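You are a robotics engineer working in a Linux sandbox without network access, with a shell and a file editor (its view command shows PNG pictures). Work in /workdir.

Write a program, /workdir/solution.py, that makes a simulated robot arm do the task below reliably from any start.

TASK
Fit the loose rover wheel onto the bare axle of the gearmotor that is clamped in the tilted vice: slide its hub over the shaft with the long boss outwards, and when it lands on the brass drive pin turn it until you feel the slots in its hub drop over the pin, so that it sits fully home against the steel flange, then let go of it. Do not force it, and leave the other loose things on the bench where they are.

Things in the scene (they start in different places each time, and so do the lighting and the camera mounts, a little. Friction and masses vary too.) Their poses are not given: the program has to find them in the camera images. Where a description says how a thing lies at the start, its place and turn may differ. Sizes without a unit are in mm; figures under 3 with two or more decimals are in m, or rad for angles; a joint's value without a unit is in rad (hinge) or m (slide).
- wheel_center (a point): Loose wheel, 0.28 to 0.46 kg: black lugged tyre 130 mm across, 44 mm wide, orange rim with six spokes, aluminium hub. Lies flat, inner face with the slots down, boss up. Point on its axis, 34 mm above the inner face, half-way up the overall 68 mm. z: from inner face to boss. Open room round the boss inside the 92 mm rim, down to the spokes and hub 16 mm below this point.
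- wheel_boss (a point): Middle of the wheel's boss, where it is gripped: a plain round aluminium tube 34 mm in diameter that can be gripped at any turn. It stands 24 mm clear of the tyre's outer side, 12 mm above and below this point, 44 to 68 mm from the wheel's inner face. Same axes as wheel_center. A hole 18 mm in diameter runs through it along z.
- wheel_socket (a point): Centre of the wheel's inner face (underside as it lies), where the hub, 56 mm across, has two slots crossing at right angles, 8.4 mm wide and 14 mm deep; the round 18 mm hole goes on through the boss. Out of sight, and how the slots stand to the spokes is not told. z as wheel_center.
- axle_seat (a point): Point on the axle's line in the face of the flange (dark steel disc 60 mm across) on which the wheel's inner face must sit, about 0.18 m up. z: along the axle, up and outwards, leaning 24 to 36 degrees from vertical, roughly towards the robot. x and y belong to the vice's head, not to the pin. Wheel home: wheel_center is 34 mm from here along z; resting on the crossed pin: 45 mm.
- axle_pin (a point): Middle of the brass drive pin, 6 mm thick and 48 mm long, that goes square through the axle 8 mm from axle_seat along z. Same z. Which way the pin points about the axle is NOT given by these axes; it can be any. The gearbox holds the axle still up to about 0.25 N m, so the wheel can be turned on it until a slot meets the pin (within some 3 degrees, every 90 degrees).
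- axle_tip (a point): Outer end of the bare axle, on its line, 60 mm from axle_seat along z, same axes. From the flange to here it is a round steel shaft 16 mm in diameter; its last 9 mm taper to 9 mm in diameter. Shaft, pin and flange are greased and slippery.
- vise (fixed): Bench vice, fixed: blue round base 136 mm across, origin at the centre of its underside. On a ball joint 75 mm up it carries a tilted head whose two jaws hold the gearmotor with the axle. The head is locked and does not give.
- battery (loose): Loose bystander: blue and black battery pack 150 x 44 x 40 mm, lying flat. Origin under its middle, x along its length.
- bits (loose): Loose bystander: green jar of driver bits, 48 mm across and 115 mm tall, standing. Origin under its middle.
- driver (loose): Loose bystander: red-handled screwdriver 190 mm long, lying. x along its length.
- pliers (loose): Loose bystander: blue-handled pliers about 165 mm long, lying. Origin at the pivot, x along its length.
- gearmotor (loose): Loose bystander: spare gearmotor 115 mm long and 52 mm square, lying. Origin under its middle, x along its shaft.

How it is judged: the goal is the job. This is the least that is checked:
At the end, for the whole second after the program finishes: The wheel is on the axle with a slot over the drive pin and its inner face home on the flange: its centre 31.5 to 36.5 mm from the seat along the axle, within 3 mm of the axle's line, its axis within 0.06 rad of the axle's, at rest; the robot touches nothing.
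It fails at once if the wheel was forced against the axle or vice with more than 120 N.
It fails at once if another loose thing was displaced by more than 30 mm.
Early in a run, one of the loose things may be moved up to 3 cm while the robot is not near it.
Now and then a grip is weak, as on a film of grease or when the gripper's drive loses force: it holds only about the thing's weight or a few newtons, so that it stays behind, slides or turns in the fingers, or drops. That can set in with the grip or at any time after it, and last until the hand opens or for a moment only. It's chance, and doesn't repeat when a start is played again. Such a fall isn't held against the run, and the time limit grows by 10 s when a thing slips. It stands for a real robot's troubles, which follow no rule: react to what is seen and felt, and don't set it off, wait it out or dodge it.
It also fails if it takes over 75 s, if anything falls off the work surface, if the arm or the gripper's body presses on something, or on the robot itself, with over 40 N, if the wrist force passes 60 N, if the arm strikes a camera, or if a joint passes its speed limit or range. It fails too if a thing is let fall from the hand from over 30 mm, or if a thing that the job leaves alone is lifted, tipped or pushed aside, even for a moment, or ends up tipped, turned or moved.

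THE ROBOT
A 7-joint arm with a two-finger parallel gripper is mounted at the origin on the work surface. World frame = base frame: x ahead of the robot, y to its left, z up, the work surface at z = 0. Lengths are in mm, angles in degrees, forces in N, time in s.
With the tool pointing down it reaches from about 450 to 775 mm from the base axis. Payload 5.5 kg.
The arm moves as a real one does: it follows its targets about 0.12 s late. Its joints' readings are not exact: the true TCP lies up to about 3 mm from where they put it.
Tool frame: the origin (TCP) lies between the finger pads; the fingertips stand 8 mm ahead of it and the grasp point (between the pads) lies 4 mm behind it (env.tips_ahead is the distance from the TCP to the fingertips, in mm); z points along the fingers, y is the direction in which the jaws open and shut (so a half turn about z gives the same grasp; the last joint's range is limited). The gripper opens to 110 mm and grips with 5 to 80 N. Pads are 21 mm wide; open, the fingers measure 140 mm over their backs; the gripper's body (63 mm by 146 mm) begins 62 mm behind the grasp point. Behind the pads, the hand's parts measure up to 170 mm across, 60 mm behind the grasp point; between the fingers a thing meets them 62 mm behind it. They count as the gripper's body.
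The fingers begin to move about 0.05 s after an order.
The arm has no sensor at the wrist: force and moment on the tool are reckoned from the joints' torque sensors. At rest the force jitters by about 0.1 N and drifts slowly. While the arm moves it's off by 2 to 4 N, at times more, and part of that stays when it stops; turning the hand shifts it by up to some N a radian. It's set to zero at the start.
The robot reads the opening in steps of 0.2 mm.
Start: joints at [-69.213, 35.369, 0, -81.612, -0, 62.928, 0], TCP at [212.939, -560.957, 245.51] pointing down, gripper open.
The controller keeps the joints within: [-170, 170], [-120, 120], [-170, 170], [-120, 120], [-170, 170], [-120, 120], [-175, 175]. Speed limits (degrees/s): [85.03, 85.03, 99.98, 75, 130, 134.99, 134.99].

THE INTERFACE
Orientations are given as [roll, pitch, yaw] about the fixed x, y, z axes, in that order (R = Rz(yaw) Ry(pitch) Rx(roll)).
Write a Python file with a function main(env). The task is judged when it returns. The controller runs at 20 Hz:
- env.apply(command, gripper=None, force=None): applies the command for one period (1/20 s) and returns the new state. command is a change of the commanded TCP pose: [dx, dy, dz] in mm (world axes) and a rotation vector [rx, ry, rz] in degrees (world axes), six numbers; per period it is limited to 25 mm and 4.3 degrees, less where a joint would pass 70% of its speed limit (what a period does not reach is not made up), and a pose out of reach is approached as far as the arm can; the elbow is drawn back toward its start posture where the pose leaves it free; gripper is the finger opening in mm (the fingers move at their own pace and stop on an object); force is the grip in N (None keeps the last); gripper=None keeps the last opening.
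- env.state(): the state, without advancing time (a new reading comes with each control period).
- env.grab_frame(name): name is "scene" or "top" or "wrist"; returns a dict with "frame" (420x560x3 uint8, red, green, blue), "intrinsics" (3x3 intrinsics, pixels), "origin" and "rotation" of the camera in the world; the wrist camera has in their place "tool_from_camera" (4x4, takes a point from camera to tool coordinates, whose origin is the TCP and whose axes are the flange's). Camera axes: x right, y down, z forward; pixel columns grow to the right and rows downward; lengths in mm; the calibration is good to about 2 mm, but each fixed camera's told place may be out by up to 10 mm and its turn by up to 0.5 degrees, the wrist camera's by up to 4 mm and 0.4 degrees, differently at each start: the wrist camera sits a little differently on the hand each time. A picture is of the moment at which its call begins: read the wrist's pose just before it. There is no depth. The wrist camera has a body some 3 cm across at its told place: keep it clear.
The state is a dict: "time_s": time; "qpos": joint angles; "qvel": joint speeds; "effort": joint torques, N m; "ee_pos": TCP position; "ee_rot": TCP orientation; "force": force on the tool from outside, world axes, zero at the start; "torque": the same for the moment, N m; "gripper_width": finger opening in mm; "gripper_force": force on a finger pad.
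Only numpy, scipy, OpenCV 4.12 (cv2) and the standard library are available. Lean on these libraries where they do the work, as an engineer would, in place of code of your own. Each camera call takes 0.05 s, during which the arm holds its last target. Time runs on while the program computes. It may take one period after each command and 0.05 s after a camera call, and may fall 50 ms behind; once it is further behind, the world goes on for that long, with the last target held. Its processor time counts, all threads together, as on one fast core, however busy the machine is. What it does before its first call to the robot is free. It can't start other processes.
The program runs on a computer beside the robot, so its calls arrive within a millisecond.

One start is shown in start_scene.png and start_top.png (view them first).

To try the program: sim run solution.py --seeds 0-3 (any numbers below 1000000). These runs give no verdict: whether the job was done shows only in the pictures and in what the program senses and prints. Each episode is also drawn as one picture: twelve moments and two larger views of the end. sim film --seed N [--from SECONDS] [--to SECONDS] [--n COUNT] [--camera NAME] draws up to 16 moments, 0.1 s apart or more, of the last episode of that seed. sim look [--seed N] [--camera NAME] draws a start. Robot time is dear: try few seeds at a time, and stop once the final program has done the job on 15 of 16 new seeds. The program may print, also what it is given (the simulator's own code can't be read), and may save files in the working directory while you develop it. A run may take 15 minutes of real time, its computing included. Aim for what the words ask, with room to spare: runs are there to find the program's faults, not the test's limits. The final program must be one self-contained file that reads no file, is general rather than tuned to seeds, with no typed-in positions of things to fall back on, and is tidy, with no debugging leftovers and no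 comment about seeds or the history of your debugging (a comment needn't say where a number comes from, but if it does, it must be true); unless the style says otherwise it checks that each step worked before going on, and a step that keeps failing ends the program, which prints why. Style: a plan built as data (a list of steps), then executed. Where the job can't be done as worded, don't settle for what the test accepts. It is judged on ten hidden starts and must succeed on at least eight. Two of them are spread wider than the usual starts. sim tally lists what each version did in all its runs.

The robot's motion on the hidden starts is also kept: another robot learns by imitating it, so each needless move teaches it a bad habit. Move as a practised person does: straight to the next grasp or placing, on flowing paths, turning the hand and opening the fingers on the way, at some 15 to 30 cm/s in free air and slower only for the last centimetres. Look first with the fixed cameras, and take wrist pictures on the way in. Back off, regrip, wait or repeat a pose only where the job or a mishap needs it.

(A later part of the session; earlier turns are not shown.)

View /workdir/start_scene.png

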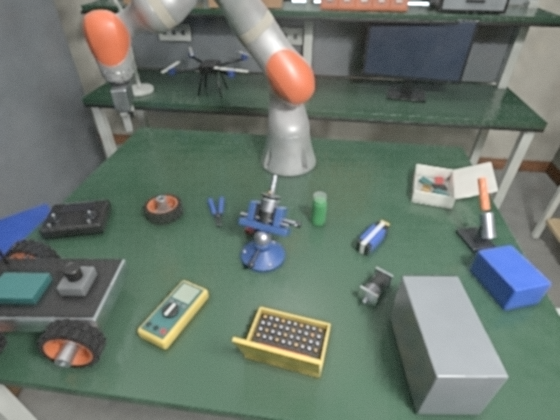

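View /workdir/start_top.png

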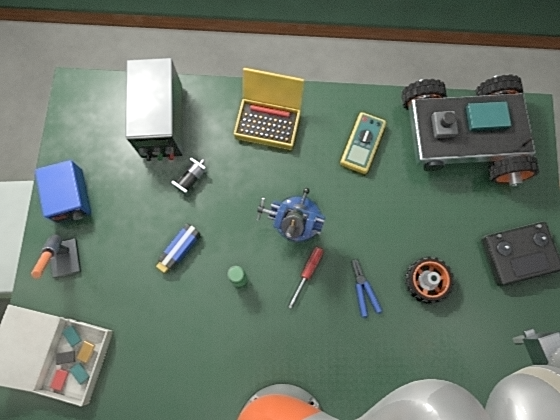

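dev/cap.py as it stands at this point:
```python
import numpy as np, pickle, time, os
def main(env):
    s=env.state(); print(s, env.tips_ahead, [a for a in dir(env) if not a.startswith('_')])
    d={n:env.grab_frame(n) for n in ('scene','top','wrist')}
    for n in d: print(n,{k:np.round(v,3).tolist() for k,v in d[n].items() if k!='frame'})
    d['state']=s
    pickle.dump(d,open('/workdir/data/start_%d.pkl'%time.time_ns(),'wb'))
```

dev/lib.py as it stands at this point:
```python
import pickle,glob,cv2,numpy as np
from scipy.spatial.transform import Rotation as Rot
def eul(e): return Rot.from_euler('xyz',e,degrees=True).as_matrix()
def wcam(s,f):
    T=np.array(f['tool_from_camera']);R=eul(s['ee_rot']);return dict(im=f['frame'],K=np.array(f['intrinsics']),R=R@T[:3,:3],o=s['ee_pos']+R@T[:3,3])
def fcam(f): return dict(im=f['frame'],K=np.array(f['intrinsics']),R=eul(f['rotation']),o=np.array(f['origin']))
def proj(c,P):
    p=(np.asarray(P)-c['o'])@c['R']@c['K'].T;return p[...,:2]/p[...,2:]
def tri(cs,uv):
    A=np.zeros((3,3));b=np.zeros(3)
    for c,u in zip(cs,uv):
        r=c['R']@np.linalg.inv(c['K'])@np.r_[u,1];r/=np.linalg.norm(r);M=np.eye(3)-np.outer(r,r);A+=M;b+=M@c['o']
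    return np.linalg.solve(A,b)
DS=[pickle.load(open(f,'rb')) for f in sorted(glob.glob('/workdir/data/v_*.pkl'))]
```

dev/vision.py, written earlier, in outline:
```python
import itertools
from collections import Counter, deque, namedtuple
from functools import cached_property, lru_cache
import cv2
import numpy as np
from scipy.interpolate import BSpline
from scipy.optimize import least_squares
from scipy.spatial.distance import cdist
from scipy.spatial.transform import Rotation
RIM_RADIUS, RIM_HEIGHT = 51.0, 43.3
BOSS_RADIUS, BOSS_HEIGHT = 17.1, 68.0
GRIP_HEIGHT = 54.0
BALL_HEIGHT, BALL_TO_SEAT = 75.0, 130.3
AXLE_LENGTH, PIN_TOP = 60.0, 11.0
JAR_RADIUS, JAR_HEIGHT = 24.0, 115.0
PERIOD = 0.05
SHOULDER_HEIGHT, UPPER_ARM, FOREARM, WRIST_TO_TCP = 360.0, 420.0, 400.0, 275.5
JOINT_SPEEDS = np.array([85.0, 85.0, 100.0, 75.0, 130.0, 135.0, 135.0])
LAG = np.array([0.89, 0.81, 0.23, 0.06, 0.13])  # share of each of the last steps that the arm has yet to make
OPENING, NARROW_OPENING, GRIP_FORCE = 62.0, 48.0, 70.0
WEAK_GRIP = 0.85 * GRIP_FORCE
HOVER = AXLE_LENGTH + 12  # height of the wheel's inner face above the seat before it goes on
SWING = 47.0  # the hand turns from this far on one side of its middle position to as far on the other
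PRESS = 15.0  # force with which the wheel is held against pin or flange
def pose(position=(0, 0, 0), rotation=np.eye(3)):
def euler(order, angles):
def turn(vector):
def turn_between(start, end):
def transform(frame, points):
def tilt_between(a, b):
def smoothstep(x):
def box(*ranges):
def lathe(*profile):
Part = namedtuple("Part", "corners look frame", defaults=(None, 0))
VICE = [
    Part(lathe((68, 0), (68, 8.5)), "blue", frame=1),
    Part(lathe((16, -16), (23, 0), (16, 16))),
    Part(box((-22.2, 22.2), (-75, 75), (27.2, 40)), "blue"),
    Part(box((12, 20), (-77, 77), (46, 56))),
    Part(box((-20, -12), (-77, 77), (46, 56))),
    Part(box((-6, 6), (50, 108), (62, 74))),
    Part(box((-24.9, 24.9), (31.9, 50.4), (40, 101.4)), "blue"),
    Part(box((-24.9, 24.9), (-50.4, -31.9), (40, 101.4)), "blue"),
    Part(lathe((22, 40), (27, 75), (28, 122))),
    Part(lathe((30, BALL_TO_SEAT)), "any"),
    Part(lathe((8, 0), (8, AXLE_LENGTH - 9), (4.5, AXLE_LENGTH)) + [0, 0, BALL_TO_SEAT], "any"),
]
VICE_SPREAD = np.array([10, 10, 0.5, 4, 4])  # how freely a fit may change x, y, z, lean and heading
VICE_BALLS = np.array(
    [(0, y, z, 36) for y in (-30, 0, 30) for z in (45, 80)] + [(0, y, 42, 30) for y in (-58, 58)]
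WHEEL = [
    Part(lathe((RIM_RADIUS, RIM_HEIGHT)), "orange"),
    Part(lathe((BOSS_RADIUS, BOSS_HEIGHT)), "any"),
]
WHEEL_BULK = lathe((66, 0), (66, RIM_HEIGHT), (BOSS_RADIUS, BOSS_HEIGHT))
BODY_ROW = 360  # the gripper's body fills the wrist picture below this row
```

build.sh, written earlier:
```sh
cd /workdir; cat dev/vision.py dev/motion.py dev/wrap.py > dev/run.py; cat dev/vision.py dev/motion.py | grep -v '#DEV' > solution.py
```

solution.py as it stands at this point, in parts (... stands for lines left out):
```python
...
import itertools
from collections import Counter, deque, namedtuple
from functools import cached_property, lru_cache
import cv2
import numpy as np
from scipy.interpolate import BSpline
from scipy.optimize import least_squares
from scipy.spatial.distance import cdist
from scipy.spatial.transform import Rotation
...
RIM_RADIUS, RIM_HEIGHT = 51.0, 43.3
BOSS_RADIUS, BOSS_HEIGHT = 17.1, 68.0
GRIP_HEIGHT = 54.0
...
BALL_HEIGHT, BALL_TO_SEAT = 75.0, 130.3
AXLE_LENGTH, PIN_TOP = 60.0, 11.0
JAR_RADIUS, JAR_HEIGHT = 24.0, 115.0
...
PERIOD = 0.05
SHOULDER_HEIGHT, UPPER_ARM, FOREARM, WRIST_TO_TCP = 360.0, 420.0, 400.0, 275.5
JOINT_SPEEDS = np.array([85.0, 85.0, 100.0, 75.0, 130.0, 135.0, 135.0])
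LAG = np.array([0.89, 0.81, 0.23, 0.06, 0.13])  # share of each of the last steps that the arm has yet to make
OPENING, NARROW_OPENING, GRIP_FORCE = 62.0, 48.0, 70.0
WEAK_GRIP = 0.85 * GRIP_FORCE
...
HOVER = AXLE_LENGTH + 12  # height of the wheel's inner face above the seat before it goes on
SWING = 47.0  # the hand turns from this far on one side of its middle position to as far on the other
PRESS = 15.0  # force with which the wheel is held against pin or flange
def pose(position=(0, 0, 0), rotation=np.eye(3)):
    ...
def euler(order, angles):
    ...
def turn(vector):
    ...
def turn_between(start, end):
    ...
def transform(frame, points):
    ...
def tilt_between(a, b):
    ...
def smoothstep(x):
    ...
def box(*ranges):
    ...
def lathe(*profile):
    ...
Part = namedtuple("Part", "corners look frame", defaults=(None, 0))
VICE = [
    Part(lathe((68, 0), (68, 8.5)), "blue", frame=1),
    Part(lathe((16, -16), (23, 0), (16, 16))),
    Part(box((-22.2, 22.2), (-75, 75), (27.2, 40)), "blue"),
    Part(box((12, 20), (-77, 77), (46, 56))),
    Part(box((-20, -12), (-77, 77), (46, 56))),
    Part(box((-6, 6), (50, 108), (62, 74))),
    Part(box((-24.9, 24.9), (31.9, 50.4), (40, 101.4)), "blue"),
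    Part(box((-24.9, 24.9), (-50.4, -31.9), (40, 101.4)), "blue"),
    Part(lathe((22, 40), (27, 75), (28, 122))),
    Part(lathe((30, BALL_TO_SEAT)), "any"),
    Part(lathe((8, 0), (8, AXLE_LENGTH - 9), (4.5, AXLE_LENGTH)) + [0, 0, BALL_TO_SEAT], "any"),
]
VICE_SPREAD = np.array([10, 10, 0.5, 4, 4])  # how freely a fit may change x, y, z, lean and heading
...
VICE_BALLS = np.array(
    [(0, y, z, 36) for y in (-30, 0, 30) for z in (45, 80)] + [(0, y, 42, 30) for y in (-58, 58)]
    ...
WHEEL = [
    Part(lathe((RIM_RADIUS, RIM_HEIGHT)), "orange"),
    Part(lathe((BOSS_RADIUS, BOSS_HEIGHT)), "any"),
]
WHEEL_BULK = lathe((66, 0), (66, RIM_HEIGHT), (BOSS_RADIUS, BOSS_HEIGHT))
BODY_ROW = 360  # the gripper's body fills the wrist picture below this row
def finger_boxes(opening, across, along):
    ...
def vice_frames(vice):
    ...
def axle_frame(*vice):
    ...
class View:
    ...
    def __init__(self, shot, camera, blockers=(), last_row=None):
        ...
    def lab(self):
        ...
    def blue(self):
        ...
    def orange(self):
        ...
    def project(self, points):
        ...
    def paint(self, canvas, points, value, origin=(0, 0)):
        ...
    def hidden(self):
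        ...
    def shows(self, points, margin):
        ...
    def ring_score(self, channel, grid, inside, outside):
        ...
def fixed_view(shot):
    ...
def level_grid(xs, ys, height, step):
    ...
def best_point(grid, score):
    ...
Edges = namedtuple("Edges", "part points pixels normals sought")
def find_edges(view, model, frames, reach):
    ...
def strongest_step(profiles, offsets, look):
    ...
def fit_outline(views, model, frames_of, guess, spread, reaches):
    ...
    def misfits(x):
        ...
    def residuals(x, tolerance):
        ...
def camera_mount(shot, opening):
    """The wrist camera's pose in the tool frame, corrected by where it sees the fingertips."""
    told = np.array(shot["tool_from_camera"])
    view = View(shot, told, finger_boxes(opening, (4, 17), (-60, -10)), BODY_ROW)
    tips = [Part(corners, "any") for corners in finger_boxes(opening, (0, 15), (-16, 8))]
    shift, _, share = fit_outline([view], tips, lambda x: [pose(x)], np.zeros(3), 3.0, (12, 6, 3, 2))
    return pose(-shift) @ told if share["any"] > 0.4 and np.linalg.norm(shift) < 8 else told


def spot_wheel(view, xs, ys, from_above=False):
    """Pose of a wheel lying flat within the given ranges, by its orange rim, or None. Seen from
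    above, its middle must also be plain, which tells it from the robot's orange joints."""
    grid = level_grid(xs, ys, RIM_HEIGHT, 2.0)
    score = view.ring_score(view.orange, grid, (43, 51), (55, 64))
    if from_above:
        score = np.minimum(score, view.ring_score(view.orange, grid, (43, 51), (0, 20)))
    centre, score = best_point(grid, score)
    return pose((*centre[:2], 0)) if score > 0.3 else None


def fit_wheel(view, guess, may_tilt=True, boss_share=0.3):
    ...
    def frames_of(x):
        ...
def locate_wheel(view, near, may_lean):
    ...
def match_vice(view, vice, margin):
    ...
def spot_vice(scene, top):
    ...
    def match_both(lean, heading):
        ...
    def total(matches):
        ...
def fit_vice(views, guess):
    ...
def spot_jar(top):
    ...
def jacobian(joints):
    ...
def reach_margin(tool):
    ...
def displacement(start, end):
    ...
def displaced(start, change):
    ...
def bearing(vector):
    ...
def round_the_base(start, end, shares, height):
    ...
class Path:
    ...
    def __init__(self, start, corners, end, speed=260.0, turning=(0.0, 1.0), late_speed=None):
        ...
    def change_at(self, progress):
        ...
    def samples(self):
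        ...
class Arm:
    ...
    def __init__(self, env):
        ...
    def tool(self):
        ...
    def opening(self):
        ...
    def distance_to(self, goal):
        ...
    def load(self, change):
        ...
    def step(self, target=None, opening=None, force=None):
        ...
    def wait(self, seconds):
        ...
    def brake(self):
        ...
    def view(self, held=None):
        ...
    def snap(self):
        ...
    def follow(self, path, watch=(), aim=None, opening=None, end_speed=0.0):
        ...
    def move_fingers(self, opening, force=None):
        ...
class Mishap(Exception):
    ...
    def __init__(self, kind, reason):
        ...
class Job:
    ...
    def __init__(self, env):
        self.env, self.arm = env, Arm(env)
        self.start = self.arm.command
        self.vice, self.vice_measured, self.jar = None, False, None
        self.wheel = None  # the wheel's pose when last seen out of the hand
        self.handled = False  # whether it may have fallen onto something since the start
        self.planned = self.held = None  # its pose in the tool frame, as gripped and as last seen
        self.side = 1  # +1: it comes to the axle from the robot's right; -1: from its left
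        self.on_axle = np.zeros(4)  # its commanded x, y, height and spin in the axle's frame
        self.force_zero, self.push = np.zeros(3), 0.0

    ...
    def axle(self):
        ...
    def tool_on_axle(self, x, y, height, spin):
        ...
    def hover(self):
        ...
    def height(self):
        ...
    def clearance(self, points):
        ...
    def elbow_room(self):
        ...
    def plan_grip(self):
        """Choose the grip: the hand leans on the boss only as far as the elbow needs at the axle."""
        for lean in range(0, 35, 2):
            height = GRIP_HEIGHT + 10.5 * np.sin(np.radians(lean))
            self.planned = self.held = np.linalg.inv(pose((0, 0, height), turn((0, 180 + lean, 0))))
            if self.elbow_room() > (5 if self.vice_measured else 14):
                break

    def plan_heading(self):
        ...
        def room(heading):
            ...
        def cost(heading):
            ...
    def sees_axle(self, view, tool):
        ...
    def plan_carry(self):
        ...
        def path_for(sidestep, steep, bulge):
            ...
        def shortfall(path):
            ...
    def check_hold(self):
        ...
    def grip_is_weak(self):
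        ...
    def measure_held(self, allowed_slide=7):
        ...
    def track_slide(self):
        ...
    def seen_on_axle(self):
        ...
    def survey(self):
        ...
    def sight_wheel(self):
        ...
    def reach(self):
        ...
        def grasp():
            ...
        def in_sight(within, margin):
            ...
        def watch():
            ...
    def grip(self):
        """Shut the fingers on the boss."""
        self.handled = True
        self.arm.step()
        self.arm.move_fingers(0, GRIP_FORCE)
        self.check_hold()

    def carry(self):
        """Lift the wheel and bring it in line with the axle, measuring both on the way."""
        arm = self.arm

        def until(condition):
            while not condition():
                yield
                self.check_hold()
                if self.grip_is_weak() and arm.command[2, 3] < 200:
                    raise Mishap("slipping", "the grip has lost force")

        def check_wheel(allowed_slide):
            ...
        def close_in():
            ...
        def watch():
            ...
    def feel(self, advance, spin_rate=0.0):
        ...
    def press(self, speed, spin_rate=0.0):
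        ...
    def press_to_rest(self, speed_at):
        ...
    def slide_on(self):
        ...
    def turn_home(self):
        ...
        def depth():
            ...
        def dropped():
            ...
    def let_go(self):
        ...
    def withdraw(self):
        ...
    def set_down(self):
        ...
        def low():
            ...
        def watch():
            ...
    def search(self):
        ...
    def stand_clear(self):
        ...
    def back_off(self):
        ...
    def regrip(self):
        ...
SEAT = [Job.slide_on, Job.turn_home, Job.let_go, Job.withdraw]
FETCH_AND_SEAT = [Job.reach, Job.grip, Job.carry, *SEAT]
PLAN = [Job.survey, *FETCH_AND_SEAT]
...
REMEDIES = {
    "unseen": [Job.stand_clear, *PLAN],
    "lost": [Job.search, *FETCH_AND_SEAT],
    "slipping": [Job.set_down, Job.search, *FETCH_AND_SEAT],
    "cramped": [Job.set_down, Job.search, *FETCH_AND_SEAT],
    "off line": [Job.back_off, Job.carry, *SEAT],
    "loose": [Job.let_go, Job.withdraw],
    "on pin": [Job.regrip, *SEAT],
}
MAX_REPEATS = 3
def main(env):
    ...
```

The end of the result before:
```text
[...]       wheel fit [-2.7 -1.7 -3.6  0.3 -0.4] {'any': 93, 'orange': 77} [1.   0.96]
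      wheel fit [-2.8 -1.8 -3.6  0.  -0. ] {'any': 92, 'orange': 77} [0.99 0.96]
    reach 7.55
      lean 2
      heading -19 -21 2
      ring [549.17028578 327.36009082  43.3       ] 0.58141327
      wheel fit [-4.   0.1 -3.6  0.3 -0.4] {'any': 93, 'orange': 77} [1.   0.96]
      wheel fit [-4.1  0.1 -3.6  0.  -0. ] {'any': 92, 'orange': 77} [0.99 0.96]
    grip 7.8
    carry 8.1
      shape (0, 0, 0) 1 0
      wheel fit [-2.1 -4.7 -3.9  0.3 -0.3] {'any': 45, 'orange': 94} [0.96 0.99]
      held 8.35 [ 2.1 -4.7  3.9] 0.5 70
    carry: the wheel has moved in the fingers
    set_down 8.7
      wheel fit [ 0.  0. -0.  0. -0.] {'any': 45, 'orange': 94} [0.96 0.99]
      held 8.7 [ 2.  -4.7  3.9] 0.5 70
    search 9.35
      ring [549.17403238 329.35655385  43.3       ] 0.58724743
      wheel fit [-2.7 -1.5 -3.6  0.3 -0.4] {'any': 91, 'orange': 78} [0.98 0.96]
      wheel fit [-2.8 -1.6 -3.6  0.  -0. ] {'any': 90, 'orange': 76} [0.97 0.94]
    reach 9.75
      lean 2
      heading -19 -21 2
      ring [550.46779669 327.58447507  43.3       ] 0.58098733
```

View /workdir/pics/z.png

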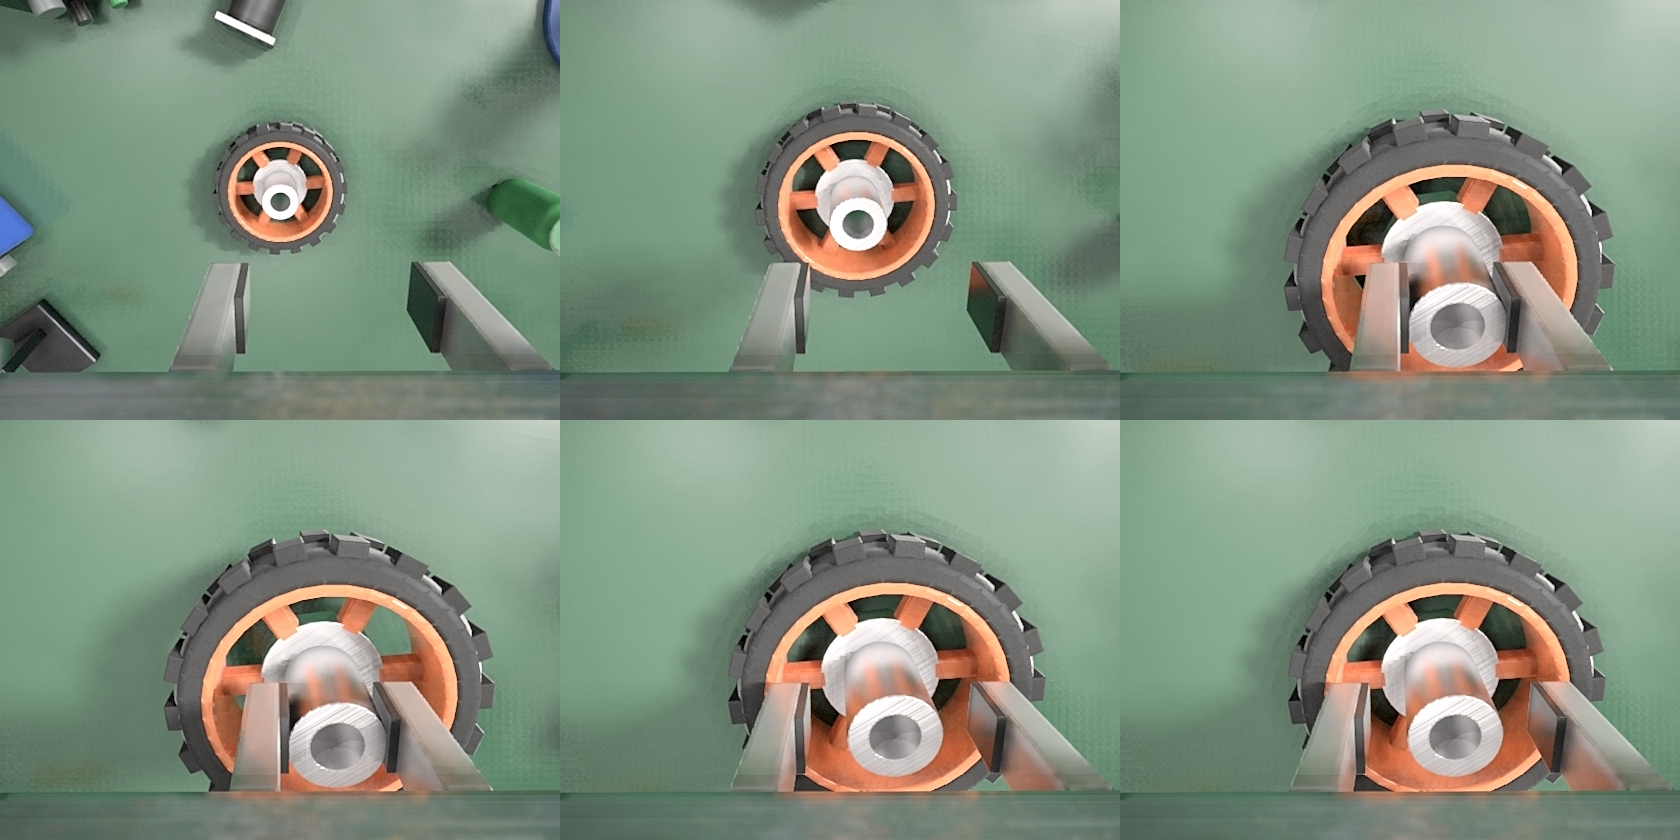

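```bash
cd /workdir; sim run dev/cap.py --seeds 307 >/dev/null; cd dev; cat > t9.py <<'E'
from lib import *
import vision as V
np.set_printoptions(suppress=True,precision=2,linewidth=200)
d=pickle.load(open(sorted(glob.glob('../data/start*'))[-1],'rb'));L=[('307',d['state'],d['wrist'])]
for f in sorted(glob.glob('../data/start*'))[:-1]:
    d=pickle.load(open(f,'rb'));L.append(('s',d['state'],d['wrist']))
for f in sorted(glob.glob('../data/r_*')): L.append((f[10:-4],*pickle.load(open(f,'rb'))['shots'][0]))
for n,s,shot in L:
    op=s['gripper_width'];told=np.array(shot['tool_from_camera']);view=V.View(shot,told,V.finger_boxes(op,(4,17),(-60,-10)),360);tips=[V.Part(c,'any') for c in V.finger_boxes(op,(0,15),(-16,8))];o=[]
    for g,R in (((0,0,0),(12,6,3,2)),((0,0,0),(20,12,6,3,2)),((0,3.5,0),(12,6,3,2)),((0,-3.5,0),(12,6,3,2))):
        x,c,sh=V.fit_outline([view],tips,lambda x:[V.pose(x)],np.array(g,float),3.,R);o+=[-x,round(sh['any'],2)]
    print(n,*o)
E
python3 t9.py
```

```text
307 [-2.87  1.58  1.66] 0.26 [ 1.53  4.47 -3.53] 0.74 [-0.7  -4.91 -6.4 ] 0.27 [ 1.52  4.48 -3.53] 0.74
s [-0.5   0.47 -0.44] 0.89 [-0.5   0.47 -0.43] 0.87 [-0.5   0.47 -0.43] 0.87 [-0.5   0.47 -0.43] 0.86
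s [-2.82  1.56 -1.01] 0.84 [-2.81  1.56 -1.01] 0.84 [-0.13 -1.74  4.98] 0.44 [-2.82  1.56 -1.02] 0.84
s [-2.26 -2.39 -1.6 ] 0.92 [-2.26 -2.39 -1.61] 0.92 [-2.26 -2.39 -1.61] 0.92 [1.53 0.01 6.5 ] 0.39
s [-3.64  0.97 -2.36] 0.9 [-3.64  0.97 -2.36] 0.9 [-0.12 -2.82  4.88] 0.39 [-3.64  0.97 -2.36] 0.92
s [ 1.89  1.32 -3.86] 0.94 [ 1.89  1.32 -3.86] 0.95 [-1.4  -0.48 -0.29] 0.36 [ 1.89  1.32 -3.86] 0.95
s [ 0.05  0.34 -5.2 ] 0.85 [ 0.05  0.34 -5.21] 0.84 [ 2.05 -2.27 -0.28] 0.4 [ 0.05  0.34 -5.2 ] 0.85
s [-0.7  -0.67 -1.02] 0.88 [-0.72 -0.67 -1.01] 0.89 [-0.72 -0.67 -1.01] 0.89 [-0.72 -0.66 -1.  ] 0.9
s [-0.77  1.54  0.7 ] 0.91 [-0.77  1.54  0.7 ] 0.91 [ 1.7  -1.54  6.3 ] 0.46 [-0.77  1.54  0.7 ] 0.91
574_-12 [ 0.28 -0.05 -6.52] 0.87 [ 2.65 -1.64 -1.47] 0.53 [ 3.14 -1.97 -0.42] 0.44 [0.08 0.04 0.54] 0.45
575_-9 [ 0.29 -0.06 -6.42] 0.88 [ 2.19 -1.4  -2.32] 0.57 [ 2.56 -1.61 -1.64] 0.53 [0.08 0.04 0.38] 0.46
586_94 [ 2.04 -2.67 -4.18] 0.92 [ 2.06 -2.67 -4.17] 0.93 [ 2.03 -2.68 -4.17] 0.92 [-7.68  6.16 -5.68] 0.31
597_-76 [-0.22 -0.44  3.15] 0.52 [ 0.53 -0.97  4.69] 0.51 [ 2.21 -2.18  8.1 ] 0.39 [-2.78  1.38 -2.04] 0.95
599_-107 [-0.42 -0.82  3.69] 0.67 [-0.45 -0.81  3.66] 0.68 [-0.48 -0.78  3.56] 0.68 [-2.73  0.73 -0.94] 0.66
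611_51 [-1.24  1.59 -0.02] 0.81 [-1.22  1.59 -0.  ] 0.82 [-2.55 -4.92 -2.52] 0.29 [-1.23  1.59 -0.01] 0.81
612_-7 [3.96 1.53 3.81] 0.44 [3.19 2.28 1.93] 0.5 [ -4.21  -3.27 -13.77] 0.28 [ 1.3   4.23 -3.07] 0.75
612_27 [-2.84 -1.97 -2.54] 0.98 [ 0.9  -4.43  4.96] 0.46 [ 1.19 -4.62  5.53] 0.51 [ 4.64  1.93 12.91] 0.45
613_37 [-0.49  0.56 -0.42] 1.0 [-0.49  0.56 -0.42] 1.0 [ 2.74 -1.94  6.68] 0.49 [-0.49  0.56 -0.41] 1.0
621_86 [-0.74  2.41 -0.3 ] 0.89 [-0.75  2.41 -0.3 ] 0.89 [2.24 0.22 5.85] 0.51 [-0.74  2.42 -0.3 ] 0.89
623_76 [-2.18 -1.11 -1.72] 0.96 [-2.19 -1.11 -1.7 ] 0.96 [-2.18 -1.11 -1.7 ] 0.97 [2.95 0.04 8.32] 0.66
627_1 [-4.55 -1.73 -1.07] 1.0 [-4.58 -1.72 -1.11] 1.0 [-4.59 -1.72 -1.09] 1.0 [ 2.9   1.89 13.59] 0.29
630_42 [-0.92  2.01 -1.21] 0.86 [-0.91  2.02 -1.17] 0.86 [ 1.83 -0.29  4.9 ] 0.64 [-0.92  2.02 -1.17] 0.87
631_42 [-1.    2.   -1.56] 0.95 [-1.02  1.99 -1.57] 0.95 [ 2.96 -0.68  6.5 ] 0.61 [-0.99  2.   -1.54] 0.95
634_35 [ 1.   -0.63  2.48] 0.67 [ 1.03 -0.65  2.55] 0.68 [ 1.02 -0.64  2.52] 0.68 [-0.71  0.57 -1.03] 0.9
641_-63 [ 1.75  1.38 -4.14] 0.85 [ 1.77  1.38 -4.15] 0.84 [-1.74 -0.77  2.11] 0.39 [ 1.77  1.38 -4.16] 0.84
651_139 [-0.5  -3.23 -0.03] 0.97 [-0.49 -3.23 -0.03] 0.97 [-0.5  -3.23 -0.04] 0.97 [-0.56  6.59 -0.18] 0.23
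652_-104 [-2.9  -0.29 -0.19] 0.85 [-2.91 -0.29 -0.21] 0.85 [ 0.42 -2.51  6.5 ] 0.52 [-2.9  -0.29 -0.19] 0.85
652_139 [-0.56 -3.21 -0.01] 0.94 [-0.56 -3.21 -0.01] 0.95 [-0.55 -3.22  0.  ] 0.96 [-2.34  7.98 -3.72] 0.22
660_-98 [-2.13  0.97 -3.24] 0.92 [-2.15  0.96 -3.14] 0.92 [ 1.23 -1.39  3.7 ] 0.53 [-2.14  0.97 -3.25] 0.92
661_73 [-3.07  1.65 -1.11] 0.98 [-3.06  1.65 -1.13] 0.99 [ 1.61 -1.55  7.86] 0.49 [-3.04  1.65 -1.13] 0.99
662_-64 [-1.03  0.2   2.64] 0.74 [ 1.29 -1.47  7.4 ] 0.51 [ 3.51 -3.11 12.02] 0.5 [-2.    0.86  0.8 ] 0.97
662_26 [-2.44 -2.32 -1.88] 0.96 [-2.44 -2.32 -1.87] 0.95 [-2.44 -2.32 -1.87] 0.95 [-1.53  6.95  0.11] 0.23
667_19 [-2.36 -2.28 -1.46] 0.84 [-2.39 -2.28 -1.46] 0.82 [-2.31 -2.27 -1.47] 0.84 [ 4.89  1.82 13.44] 0.27
676_100 [ 0.27  0.49 -1.71] 0.96 [ 0.27  0.49 -1.71] 0.96 [ 0.27  0.49 -1.72] 0.96 [ 0.27  0.49 -1.71] 0.96
686_155 [-0.96 -0.68 -1.66] 0.96 [-0.95 -0.68 -1.65] 0.96 [-0.95 -0.68 -1.65] 0.96 [-0.96 -0.67 -1.66] 0.96
698_-56 [-3.86  0.94 -2.8 ] 0.95 [-3.86  0.94 -2.8 ] 0.94 [-0.77 -1.1   3.41] 0.59 [-3.87  0.94 -2.81] 0.94
698_81 [ 0.23  0.12 -0.18] 0.92 [ 1.03 -0.51  1.56] 0.64 [ 3.09 -2.04  5.95] 0.4 [ 0.21  0.13 -0.2 ] 0.93
704_-12 [-3.51 -2.2  -4.53] 0.81 [-3.45 -2.2  -4.6 ] 0.83 [-3.46 -2.2  -4.6 ] 0.8 [ 3.67 -0.5  10.19] 0.46
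707_-21 [-0.29  0.37 -5.54] 0.89 [-0.3   0.37 -5.55] 0.89 [-0.28  0.36 -5.55] 0.89 [-0.32  0.37 -5.54] 0.81
```

```bash
cd /workdir; python3 - <<'E'
def rep(a,b):
    global s
    assert a in s,a
    s=s.replace(a,b)
s=open('dev/vision.py').read()
i=s.index("    shift, _, share = fit_outline([view], tips");j=s.index("def spot_wheel")
s=s[:i]+'''    fits = [fit_outline([view], tips, lambda x: [pose(x)], (0, y, z), 3.0, (10, 5, 2))
            for y in (-3.5, 0, 3.5) for z in (0, 4)]
    shift, _, share = max(fits, key=lambda fit: fit[2]["any"])
    return pose(-shift) @ told if share["any"] > 0.55 and np.linalg.norm(shift) < 10 else told


'''+s[j:]
open('dev/vision.py','w').write(s)
s=open('dev/motion.py').read()
s=s.replace("self.planned","self.gripped")
rep('''        """Shut the fingers on the boss."""''','''        """Shut the fingers on the boss and note how the wheel sits in them."""''')
rep('''        self.check_hold()

    def carry(''','''        self.check_hold()
        if not self.measure_held(allowed_slide=12):
            raise Mishap("lost", "the wheel does not sit well in the fingers")
        self.gripped = self.held

    def carry(''')
open('dev/motion.py','w').write(s)
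E
sh dev/build.sh; awk 'length>120' solution.py; cd dev; cat > t10.py <<'E'
from lib import *
import vision as V
np.set_printoptions(suppress=True,precision=1,linewidth=200)
for f in sorted(glob.glob('../data/start*')):
    d=pickle.load(open(f,'rb'));print((V.camera_mount(d['wrist'],110.594)-d['wrist']['tool_from_camera'])[:3,3])
for f in sorted(glob.glob('../data/r_*')):
    d=pickle.load(open(f,'rb'));s,sh=d['shots'][0];e=(V.camera_mount(sh,s['gripper_width'])-d['mount'])[:3,3]
    if np.linalg.norm(e)>1.2: print('differs from start-picture result',f,e)
E
python3 t10.py; cd ..; sim run dev/run.py --seeds 307 | grep -v "wheel fit\|ring \["
```

```text
[-0.5  0.5 -0.4]
[-2.8  1.6 -1. ]
[-2.3 -2.4 -1.6]
[-3.6  1.  -2.3]
[ 1.9  1.3 -3.9]
[ 0.   0.3 -5.2]
[-0.7 -0.7 -1. ]
[-0.8  1.5  0.7]
[ 1.5  4.5 -3.5]
differs from start-picture result ../data/r_612_-7.pkl [ 1.3  4.2 -2.9]
seed 307: ran (16.59 s, 0.14 s of it while the program computed)
  peaks (forces smoothed over 0.04 s; joint_speed as a share of its limit): {'wrist_N': 26.12, 'joint_speed': 0.4}
  printed:
    survey 0.14
      jar [445. 103. 115.] 2.68708
      survey [612.6  -7.9   0.   27.4  18.2] [560. 370.]
    reach 0.29
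      lean 2
      heading -17 -18 2
    grip 5.59
      held 5.8917 [ 1.  -0.2  0. ] 0.5 70
    carry 5.94
      shape (0, 0, 0) 1 0
      held 6.1917 [-0. -0.  0.] 0.0 70
      held 8.2417 [-0.1  0.1 -0. ] 0.7 70
      vice fit [618.7, -16.9, 0.9, 27.7, 17.7] {'any': 143, 'blue': 102} [0.91 0.73]
      held 8.4417 [-0.1  0.1 -0. ] 0.7 70
      vice fit [618.5, -16.7, 1.8, 27.7, 17.9] {'any': 263, 'blue': 184} [0.94 0.7 ]
      held 8.9917 [-0.1  0.1 -0. ] 0.7 70
    slide_on 9.59
      held 13.8917 [-0.   0.1 -0.1] 1.3 70
    turn_home 13.94
    let_go 14.29
      on axle [-2.7  0.4 -1.1  0.6]
    withdraw 14.64
    The wheel is home: its inner face is seen -1.1 mm from the flange.
    /workdir/data/r_618_-16.pkl
    qmax [ 69.2  55.8  13.8 114.6  30.8  77.2  51.2]
seed 307 drawn, picture: /workdir/pics/film_79_307.png
1 run
```

```bash
cd /workdir; md5sum solution.py; sim run solution.py --seeds 400-407 | grep -v drawn
```

```text
99932ee11a592e0664d60f29722b221e  solution.py
seed 400: ran (16.69 s, 0.19 s of it while the program computed)
  peaks (forces smoothed over 0.04 s; joint_speed as a share of its limit): {'wrist_N': 15.61, 'joint_speed': 0.41}
  printed:
    The wheel is home: its inner face is seen -1.3 mm from the flange.
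seed 401: ran (15.31 s, 0.16 s of it while the program computed)
  peaks (forces smoothed over 0.04 s; joint_speed as a share of its limit): {'wrist_N': 15.09, 'joint_speed': 0.5}
  printed:
    The wheel is home: its inner face is seen +0.1 mm from the flange.
seed 402: ran (15.98 s, 0.28 s of it while the program computed)
  peaks (forces smoothed over 0.04 s; joint_speed as a share of its limit): {'wrist_N': 13.38, 'joint_speed': 0.57}
  printed:
    The wheel is home: its inner face is seen +0.2 mm from the flange.
seed 403: ran (13.99 s, 0.24 s of it while the program computed)
  peaks (forces smoothed over 0.04 s; joint_speed as a share of its limit): {'wrist_N': 14.25, 'joint_speed': 0.47}
  printed:
    The wheel is home: its inner face is seen +0.1 mm from the flange.
seed 404: ran (14.07 s, 0.27 s of it while the program computed)
  peaks (forces smoothed over 0.04 s; joint_speed as a share of its limit): {'wrist_N': 15.96, 'joint_speed': 0.33}
  printed:
    The wheel is home: its inner face is seen +1.6 mm from the flange.
seed 405: ran (16.47 s, 0.17 s of it while the program computed)
  peaks (forces smoothed over 0.04 s; joint_speed as a share of its limit): {'wrist_N': 18.54, 'joint_speed': 0.36}
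  printed:
    The wheel is home: its inner face is seen -1.2 mm from the flange.
seed 406: ran (18.97 s, 0.23 s of it while the program computed)
  peaks (forces smoothed over 0.04 s; joint_speed as a share of its limit): {'wrist_N': 14.1, 'joint_speed': 0.5}
  printed:
    The wheel is home: its inner face is seen -1.8 mm from the flange.
seed 407: ran (15.21 s, 0.36 s of it while the program computed)
  peaks (forces smoothed over 0.04 s; joint_speed as a share of its limit): {'wrist_N': 15.88, 'joint_speed': 0.36}
  printed:
    The wheel is home: its inner face is seen +0.9 mm from the flange.
8 run
```

```bash
cd /workdir; sim run solution.py --seeds 408-415 | grep -v drawn; python3 - <<'E'
import glob,cv2,numpy as np,os
fs=[max(glob.glob(f'pics/film_*_{s}.png'),key=os.path.getmtime) for s in range(400,416)]
I=[cv2.imread(f) for f in fs]
ims=[cv2.resize(i[675:,:600],None,fx=.7,fy=.7) for i in I]
cv2.imwrite('pics/ends.png',np.vstack([np.hstack(ims[i:i+4]) for i in range(0,16,4)]))
ims=[cv2.resize(np.hstack([i[70:190,40:270],i[520:640,940:1170]]),None,fx=1.8,fy=1.8) for i in I]
cv2.imwrite('pics/bench.png',np.vstack([np.hstack(ims[i:i+2]) for i in range(0,16,2)]))
E
sim tally | tail -25; md5sum solution.py
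```

View /workdir/pics/ends.png

View /workdir/pics/bench.png

```text
seed 408: ran (15.55 s, 0.25 s of it while the program computed)
  peaks (forces smoothed over 0.04 s; joint_speed as a share of its limit): {'wrist_N': 20.36, 'joint_speed': 0.42}
  printed:
    The wheel is home: its inner face is seen -0.1 mm from the flange.
seed 409: ran (19.29 s, 0.19 s of it while the program computed)
  peaks (forces smoothed over 0.04 s; joint_speed as a share of its limit): {'wrist_N': 14.15, 'joint_speed': 0.34}
  printed:
    The wheel is home: its inner face is seen -2.1 mm from the flange.
seed 410: ran (15.23 s, 0.23 s of it while the program computed)
  peaks (forces smoothed over 0.04 s; joint_speed as a share of its limit): {'wrist_N': 16.66, 'joint_speed': 0.39}
  printed:
    The wheel is home: its inner face is seen +0.4 mm from the flange.
seed 411: ran (30.6 s, 0.35 s of it while the program computed)
  peaks (forces smoothed over 0.04 s; joint_speed as a share of its limit): {'wrist_N': 6.77, 'joint_speed': 0.6}
  printed:
    carry: the elbow has no room at the axle with this grip
    carry: the elbow has no room at the axle with this grip
    carry: the elbow has no room at the axle with this grip
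    carry: the elbow has no room at the axle with this grip
    Giving up: the elbow has no room at the axle with this grip
seed 412: ran (14.82 s, 0.27 s of it while the program computed)
  peaks (forces smoothed over 0.04 s; joint_speed as a share of its limit): {'wrist_N': 14.17, 'joint_speed': 0.51}
  printed:
    The wheel is home: its inner face is seen +1.0 mm from the flange.
seed 413: ran (17.22 s, 0.27 s of it while the program computed)
  peaks (forces smoothed over 0.04 s; joint_speed as a share of its limit): {'wrist_N': 15.1, 'joint_speed': 0.5}
  printed:
    The wheel is home: its inner face is seen -1.2 mm from the flange.
seed 414: ran (15.05 s, 0.25 s of it while the program computed)
  peaks (forces smoothed over 0.04 s; joint_speed as a share of its limit): {'wrist_N': 16.37, 'joint_speed': 0.49}
  printed:
    The wheel is home: its inner face is seen +0.7 mm from the flange.
seed 415: ran (16.57 s, 0.17 s of it while the program computed)
  peaks (forces smoothed over 0.04 s; joint_speed as a share of its limit): {'wrist_N': 22.07, 'joint_speed': 0.48}
  printed:
    The wheel is home: its inner face is seen -0.9 mm from the flange.
8 run
versions 1-8: 36 runs
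version 9, dev/f2.py: 2 runs, on seeds 21-22; peak wrist force 31 N, highest fall 172 mm, largest shift of a thing to be left alone 4 mm
version 10, dev/f3.py: 1 runs, on seeds 23; peak wrist force 25 N, highest fall 6 mm, largest shift of a thing to be left alone 0 mm
version 11, dev/f3.py: 1 runs, on seeds 24; peak wrist force 7 N, highest fall 9 mm, largest shift of a thing to be left alone 0 mm
version 12, dev/f4.py: 1 runs, on seeds 25; peak wrist force 22 N, highest fall 12 mm, largest shift of a thing to be left alone 0 mm
version 13, solution.py: 8 runs, on seeds 100-107; peak wrist force 27 N, highest fall 0 mm, largest shift of a thing to be left alone 0 mm
version 14, dev/run.py: 1 runs, on seeds 102; peak wrist force 6 N, highest fall 0 mm, largest shift of a thing to be left alone 0 mm
version 15, dev/run.py: 2 runs, on seeds 102,212; peak wrist force 16 N, highest fall 0 mm, largest shift of a thing to be left alone 0 mm
version 16, solution.py: 16 runs, on seeds 200-215; peak wrist force 26 N, highest fall 1 mm, largest shift of a thing to be left alone 0 mm
version 17, solution.py: 9 runs, on seeds 212,300-307; peak wrist force 25 N, highest fall 1 mm, largest shift of a thing to be left alone 0 mm
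version 18, dev/run.py: 1 runs, on seeds 307; peak wrist force 5 N, highest fall 1 mm, largest shift of a thing to be left alone 0 mm
version 19, dev/run.py: 1 runs, on seeds 307; peak wrist force 26 N, highest fall 0 mm, largest shift of a thing to be left alone 0 mm
version 20, solution.py as it stands: 16 runs, on seeds 400-415; peak wrist force 22 N, highest fall 1 mm, largest shift of a thing to be left alone 0 mm
99932ee11a592e0664d60f29722b221e  solution.py
```

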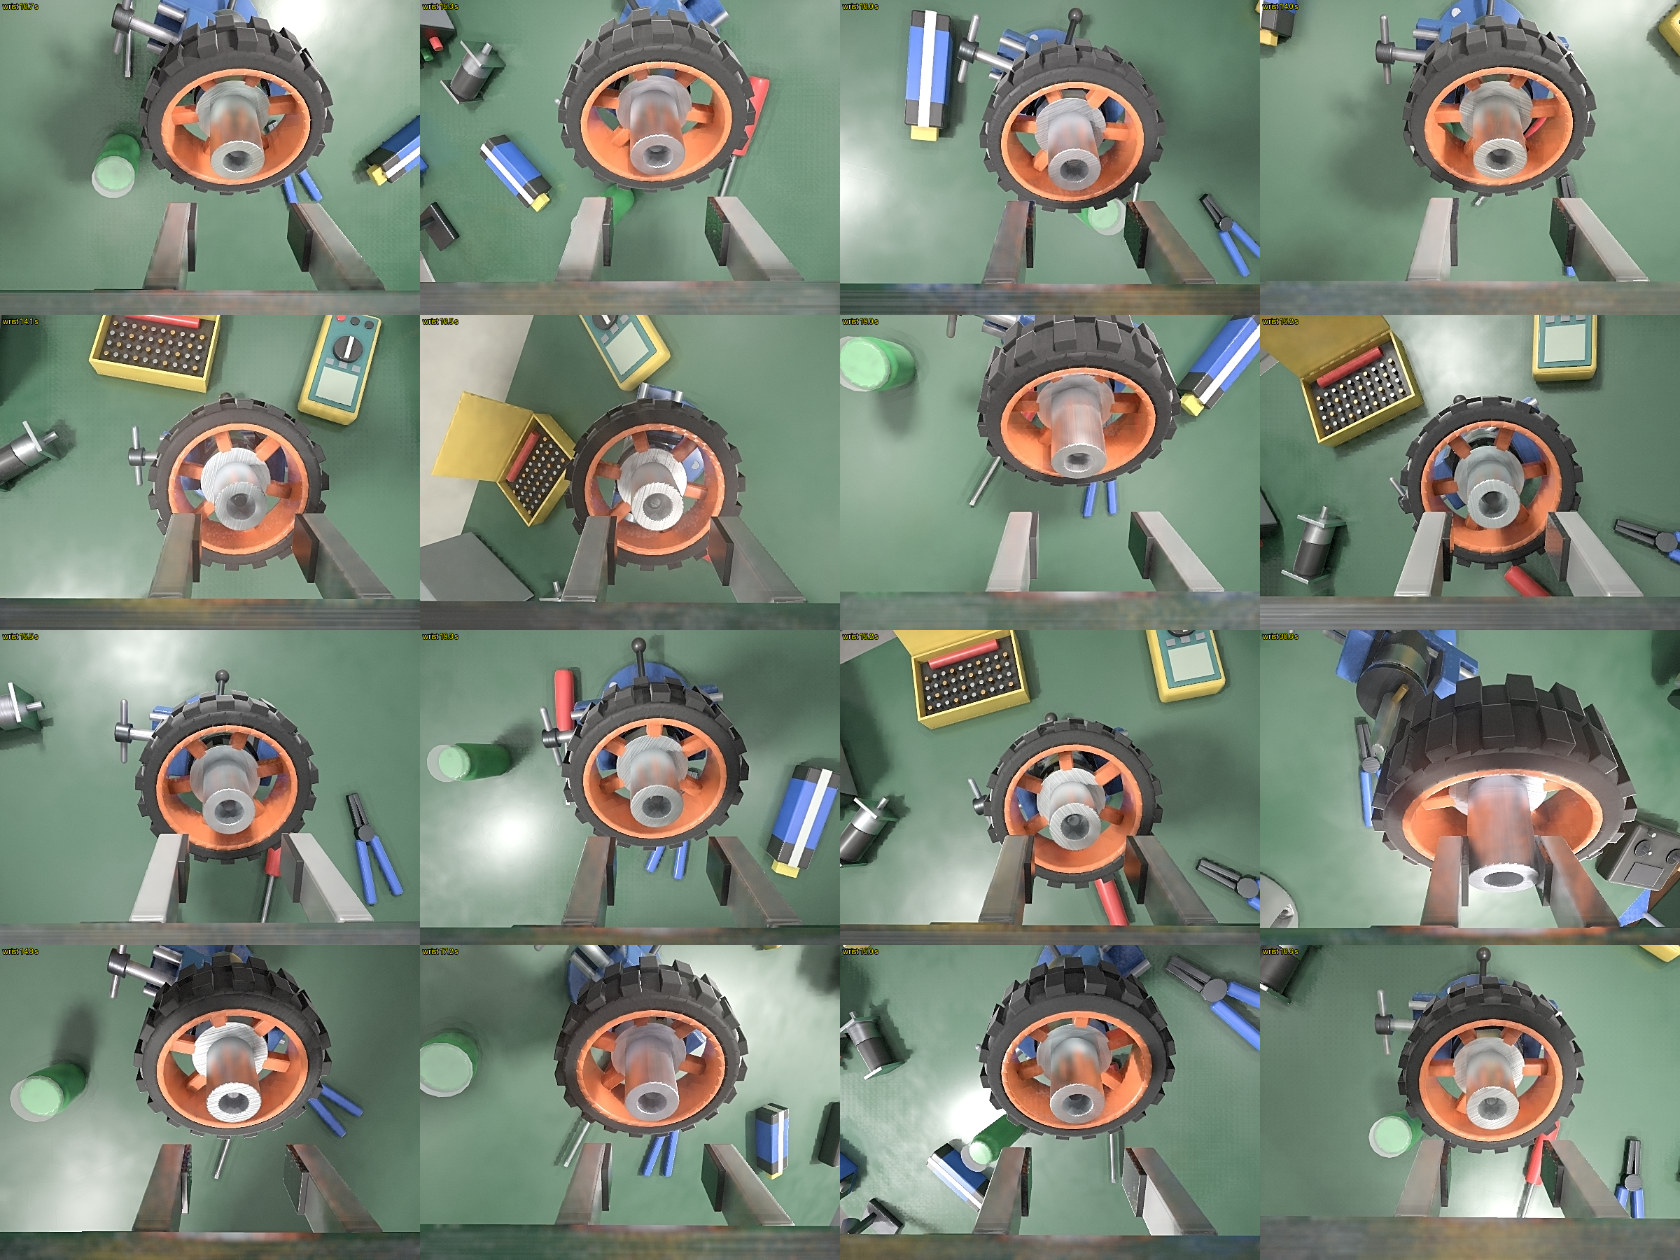

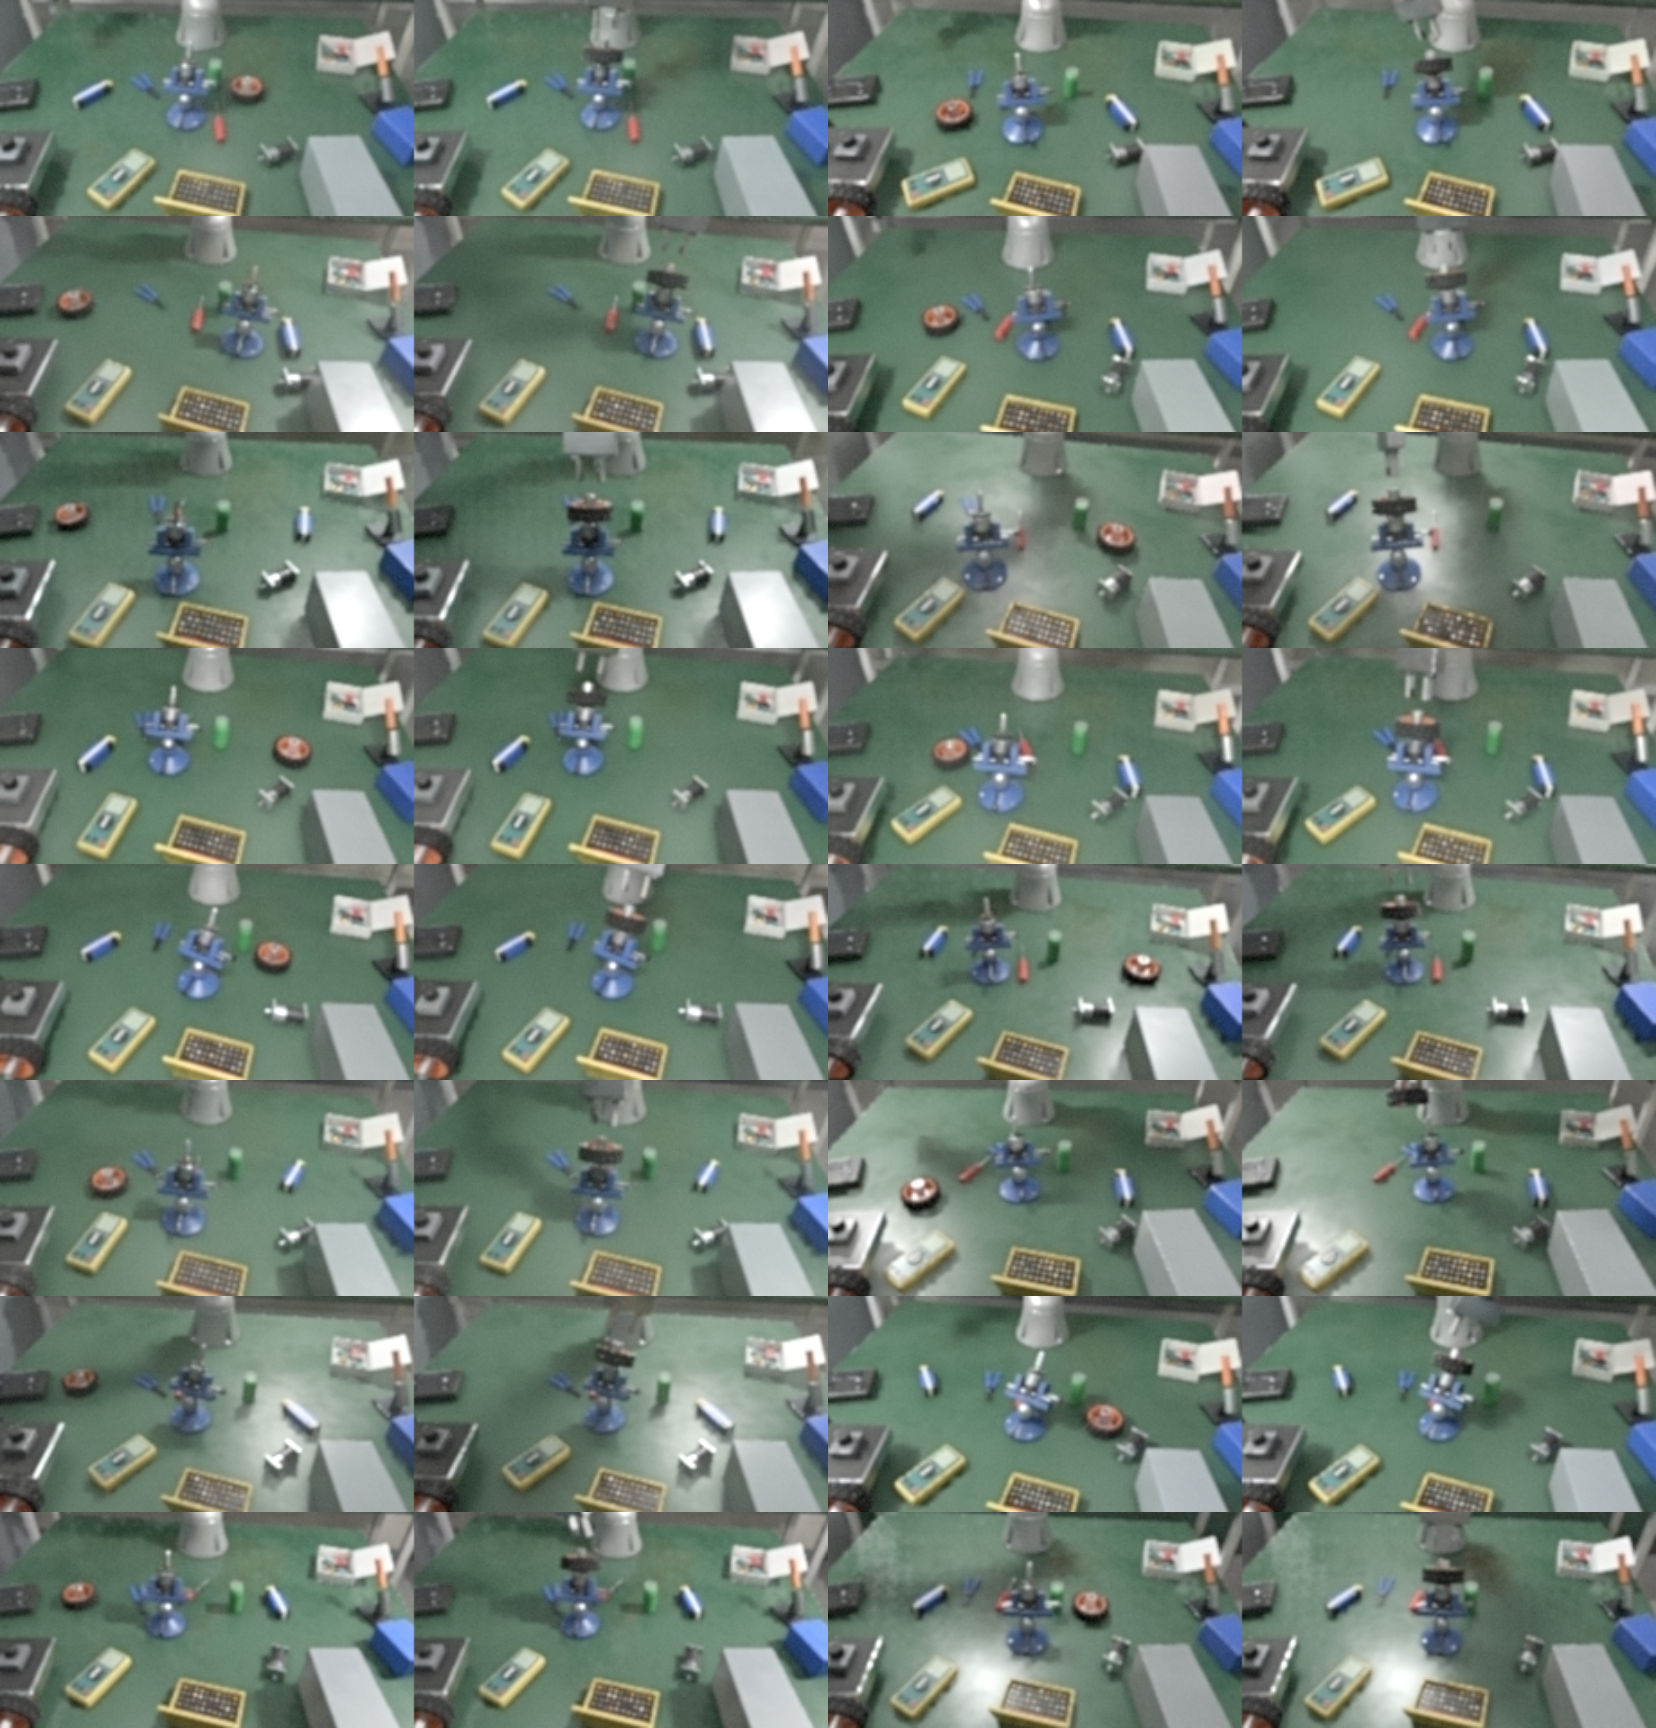

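```bash
cd /workdir; python3 -m py_compile solution.py && echo compiles; grep -n -i "seed\|DEV\|open(\|pickle\|LOG\b\|SHOTS\|FEEL\b" solution.py; grep -n "^import\|^from\|print(" solution.py; wc -l solution.py; md5sum solution.py
```

```text
compiles
4:fitting simple solid models to their outlines. The wheel is then slid on and turned by feel.
842:            self.feel(speed)
848:    def feel(self, advance, spin_rate=0.0):
869:        self.feel(speed if free else np.clip(lack * (0.2 + 0.05 * abs(lack)), -12, speed), spin_rate)
986:                self.feel(-40)
7:import itertools
8:from collections import Counter, deque, namedtuple
9:from functools import cached_property, lru_cache
11:import cv2
12:import numpy as np
13:from scipy.interpolate import BSpline
14:from scipy.optimize import least_squares
15:from scipy.spatial.distance import cdist
16:from scipy.spatial.transform import Rotation
1028:            print(f"{step.__name__}: {mishap}")
1031:                print(f"Giving up: {mishap}")
1034:    print(f"The wheel is home: its inner face is seen {job.on_axle[2]:+.1f} mm from the flange.")
1034 solution.py
99932ee11a592e0664d60f29722b221e  solution.py
```

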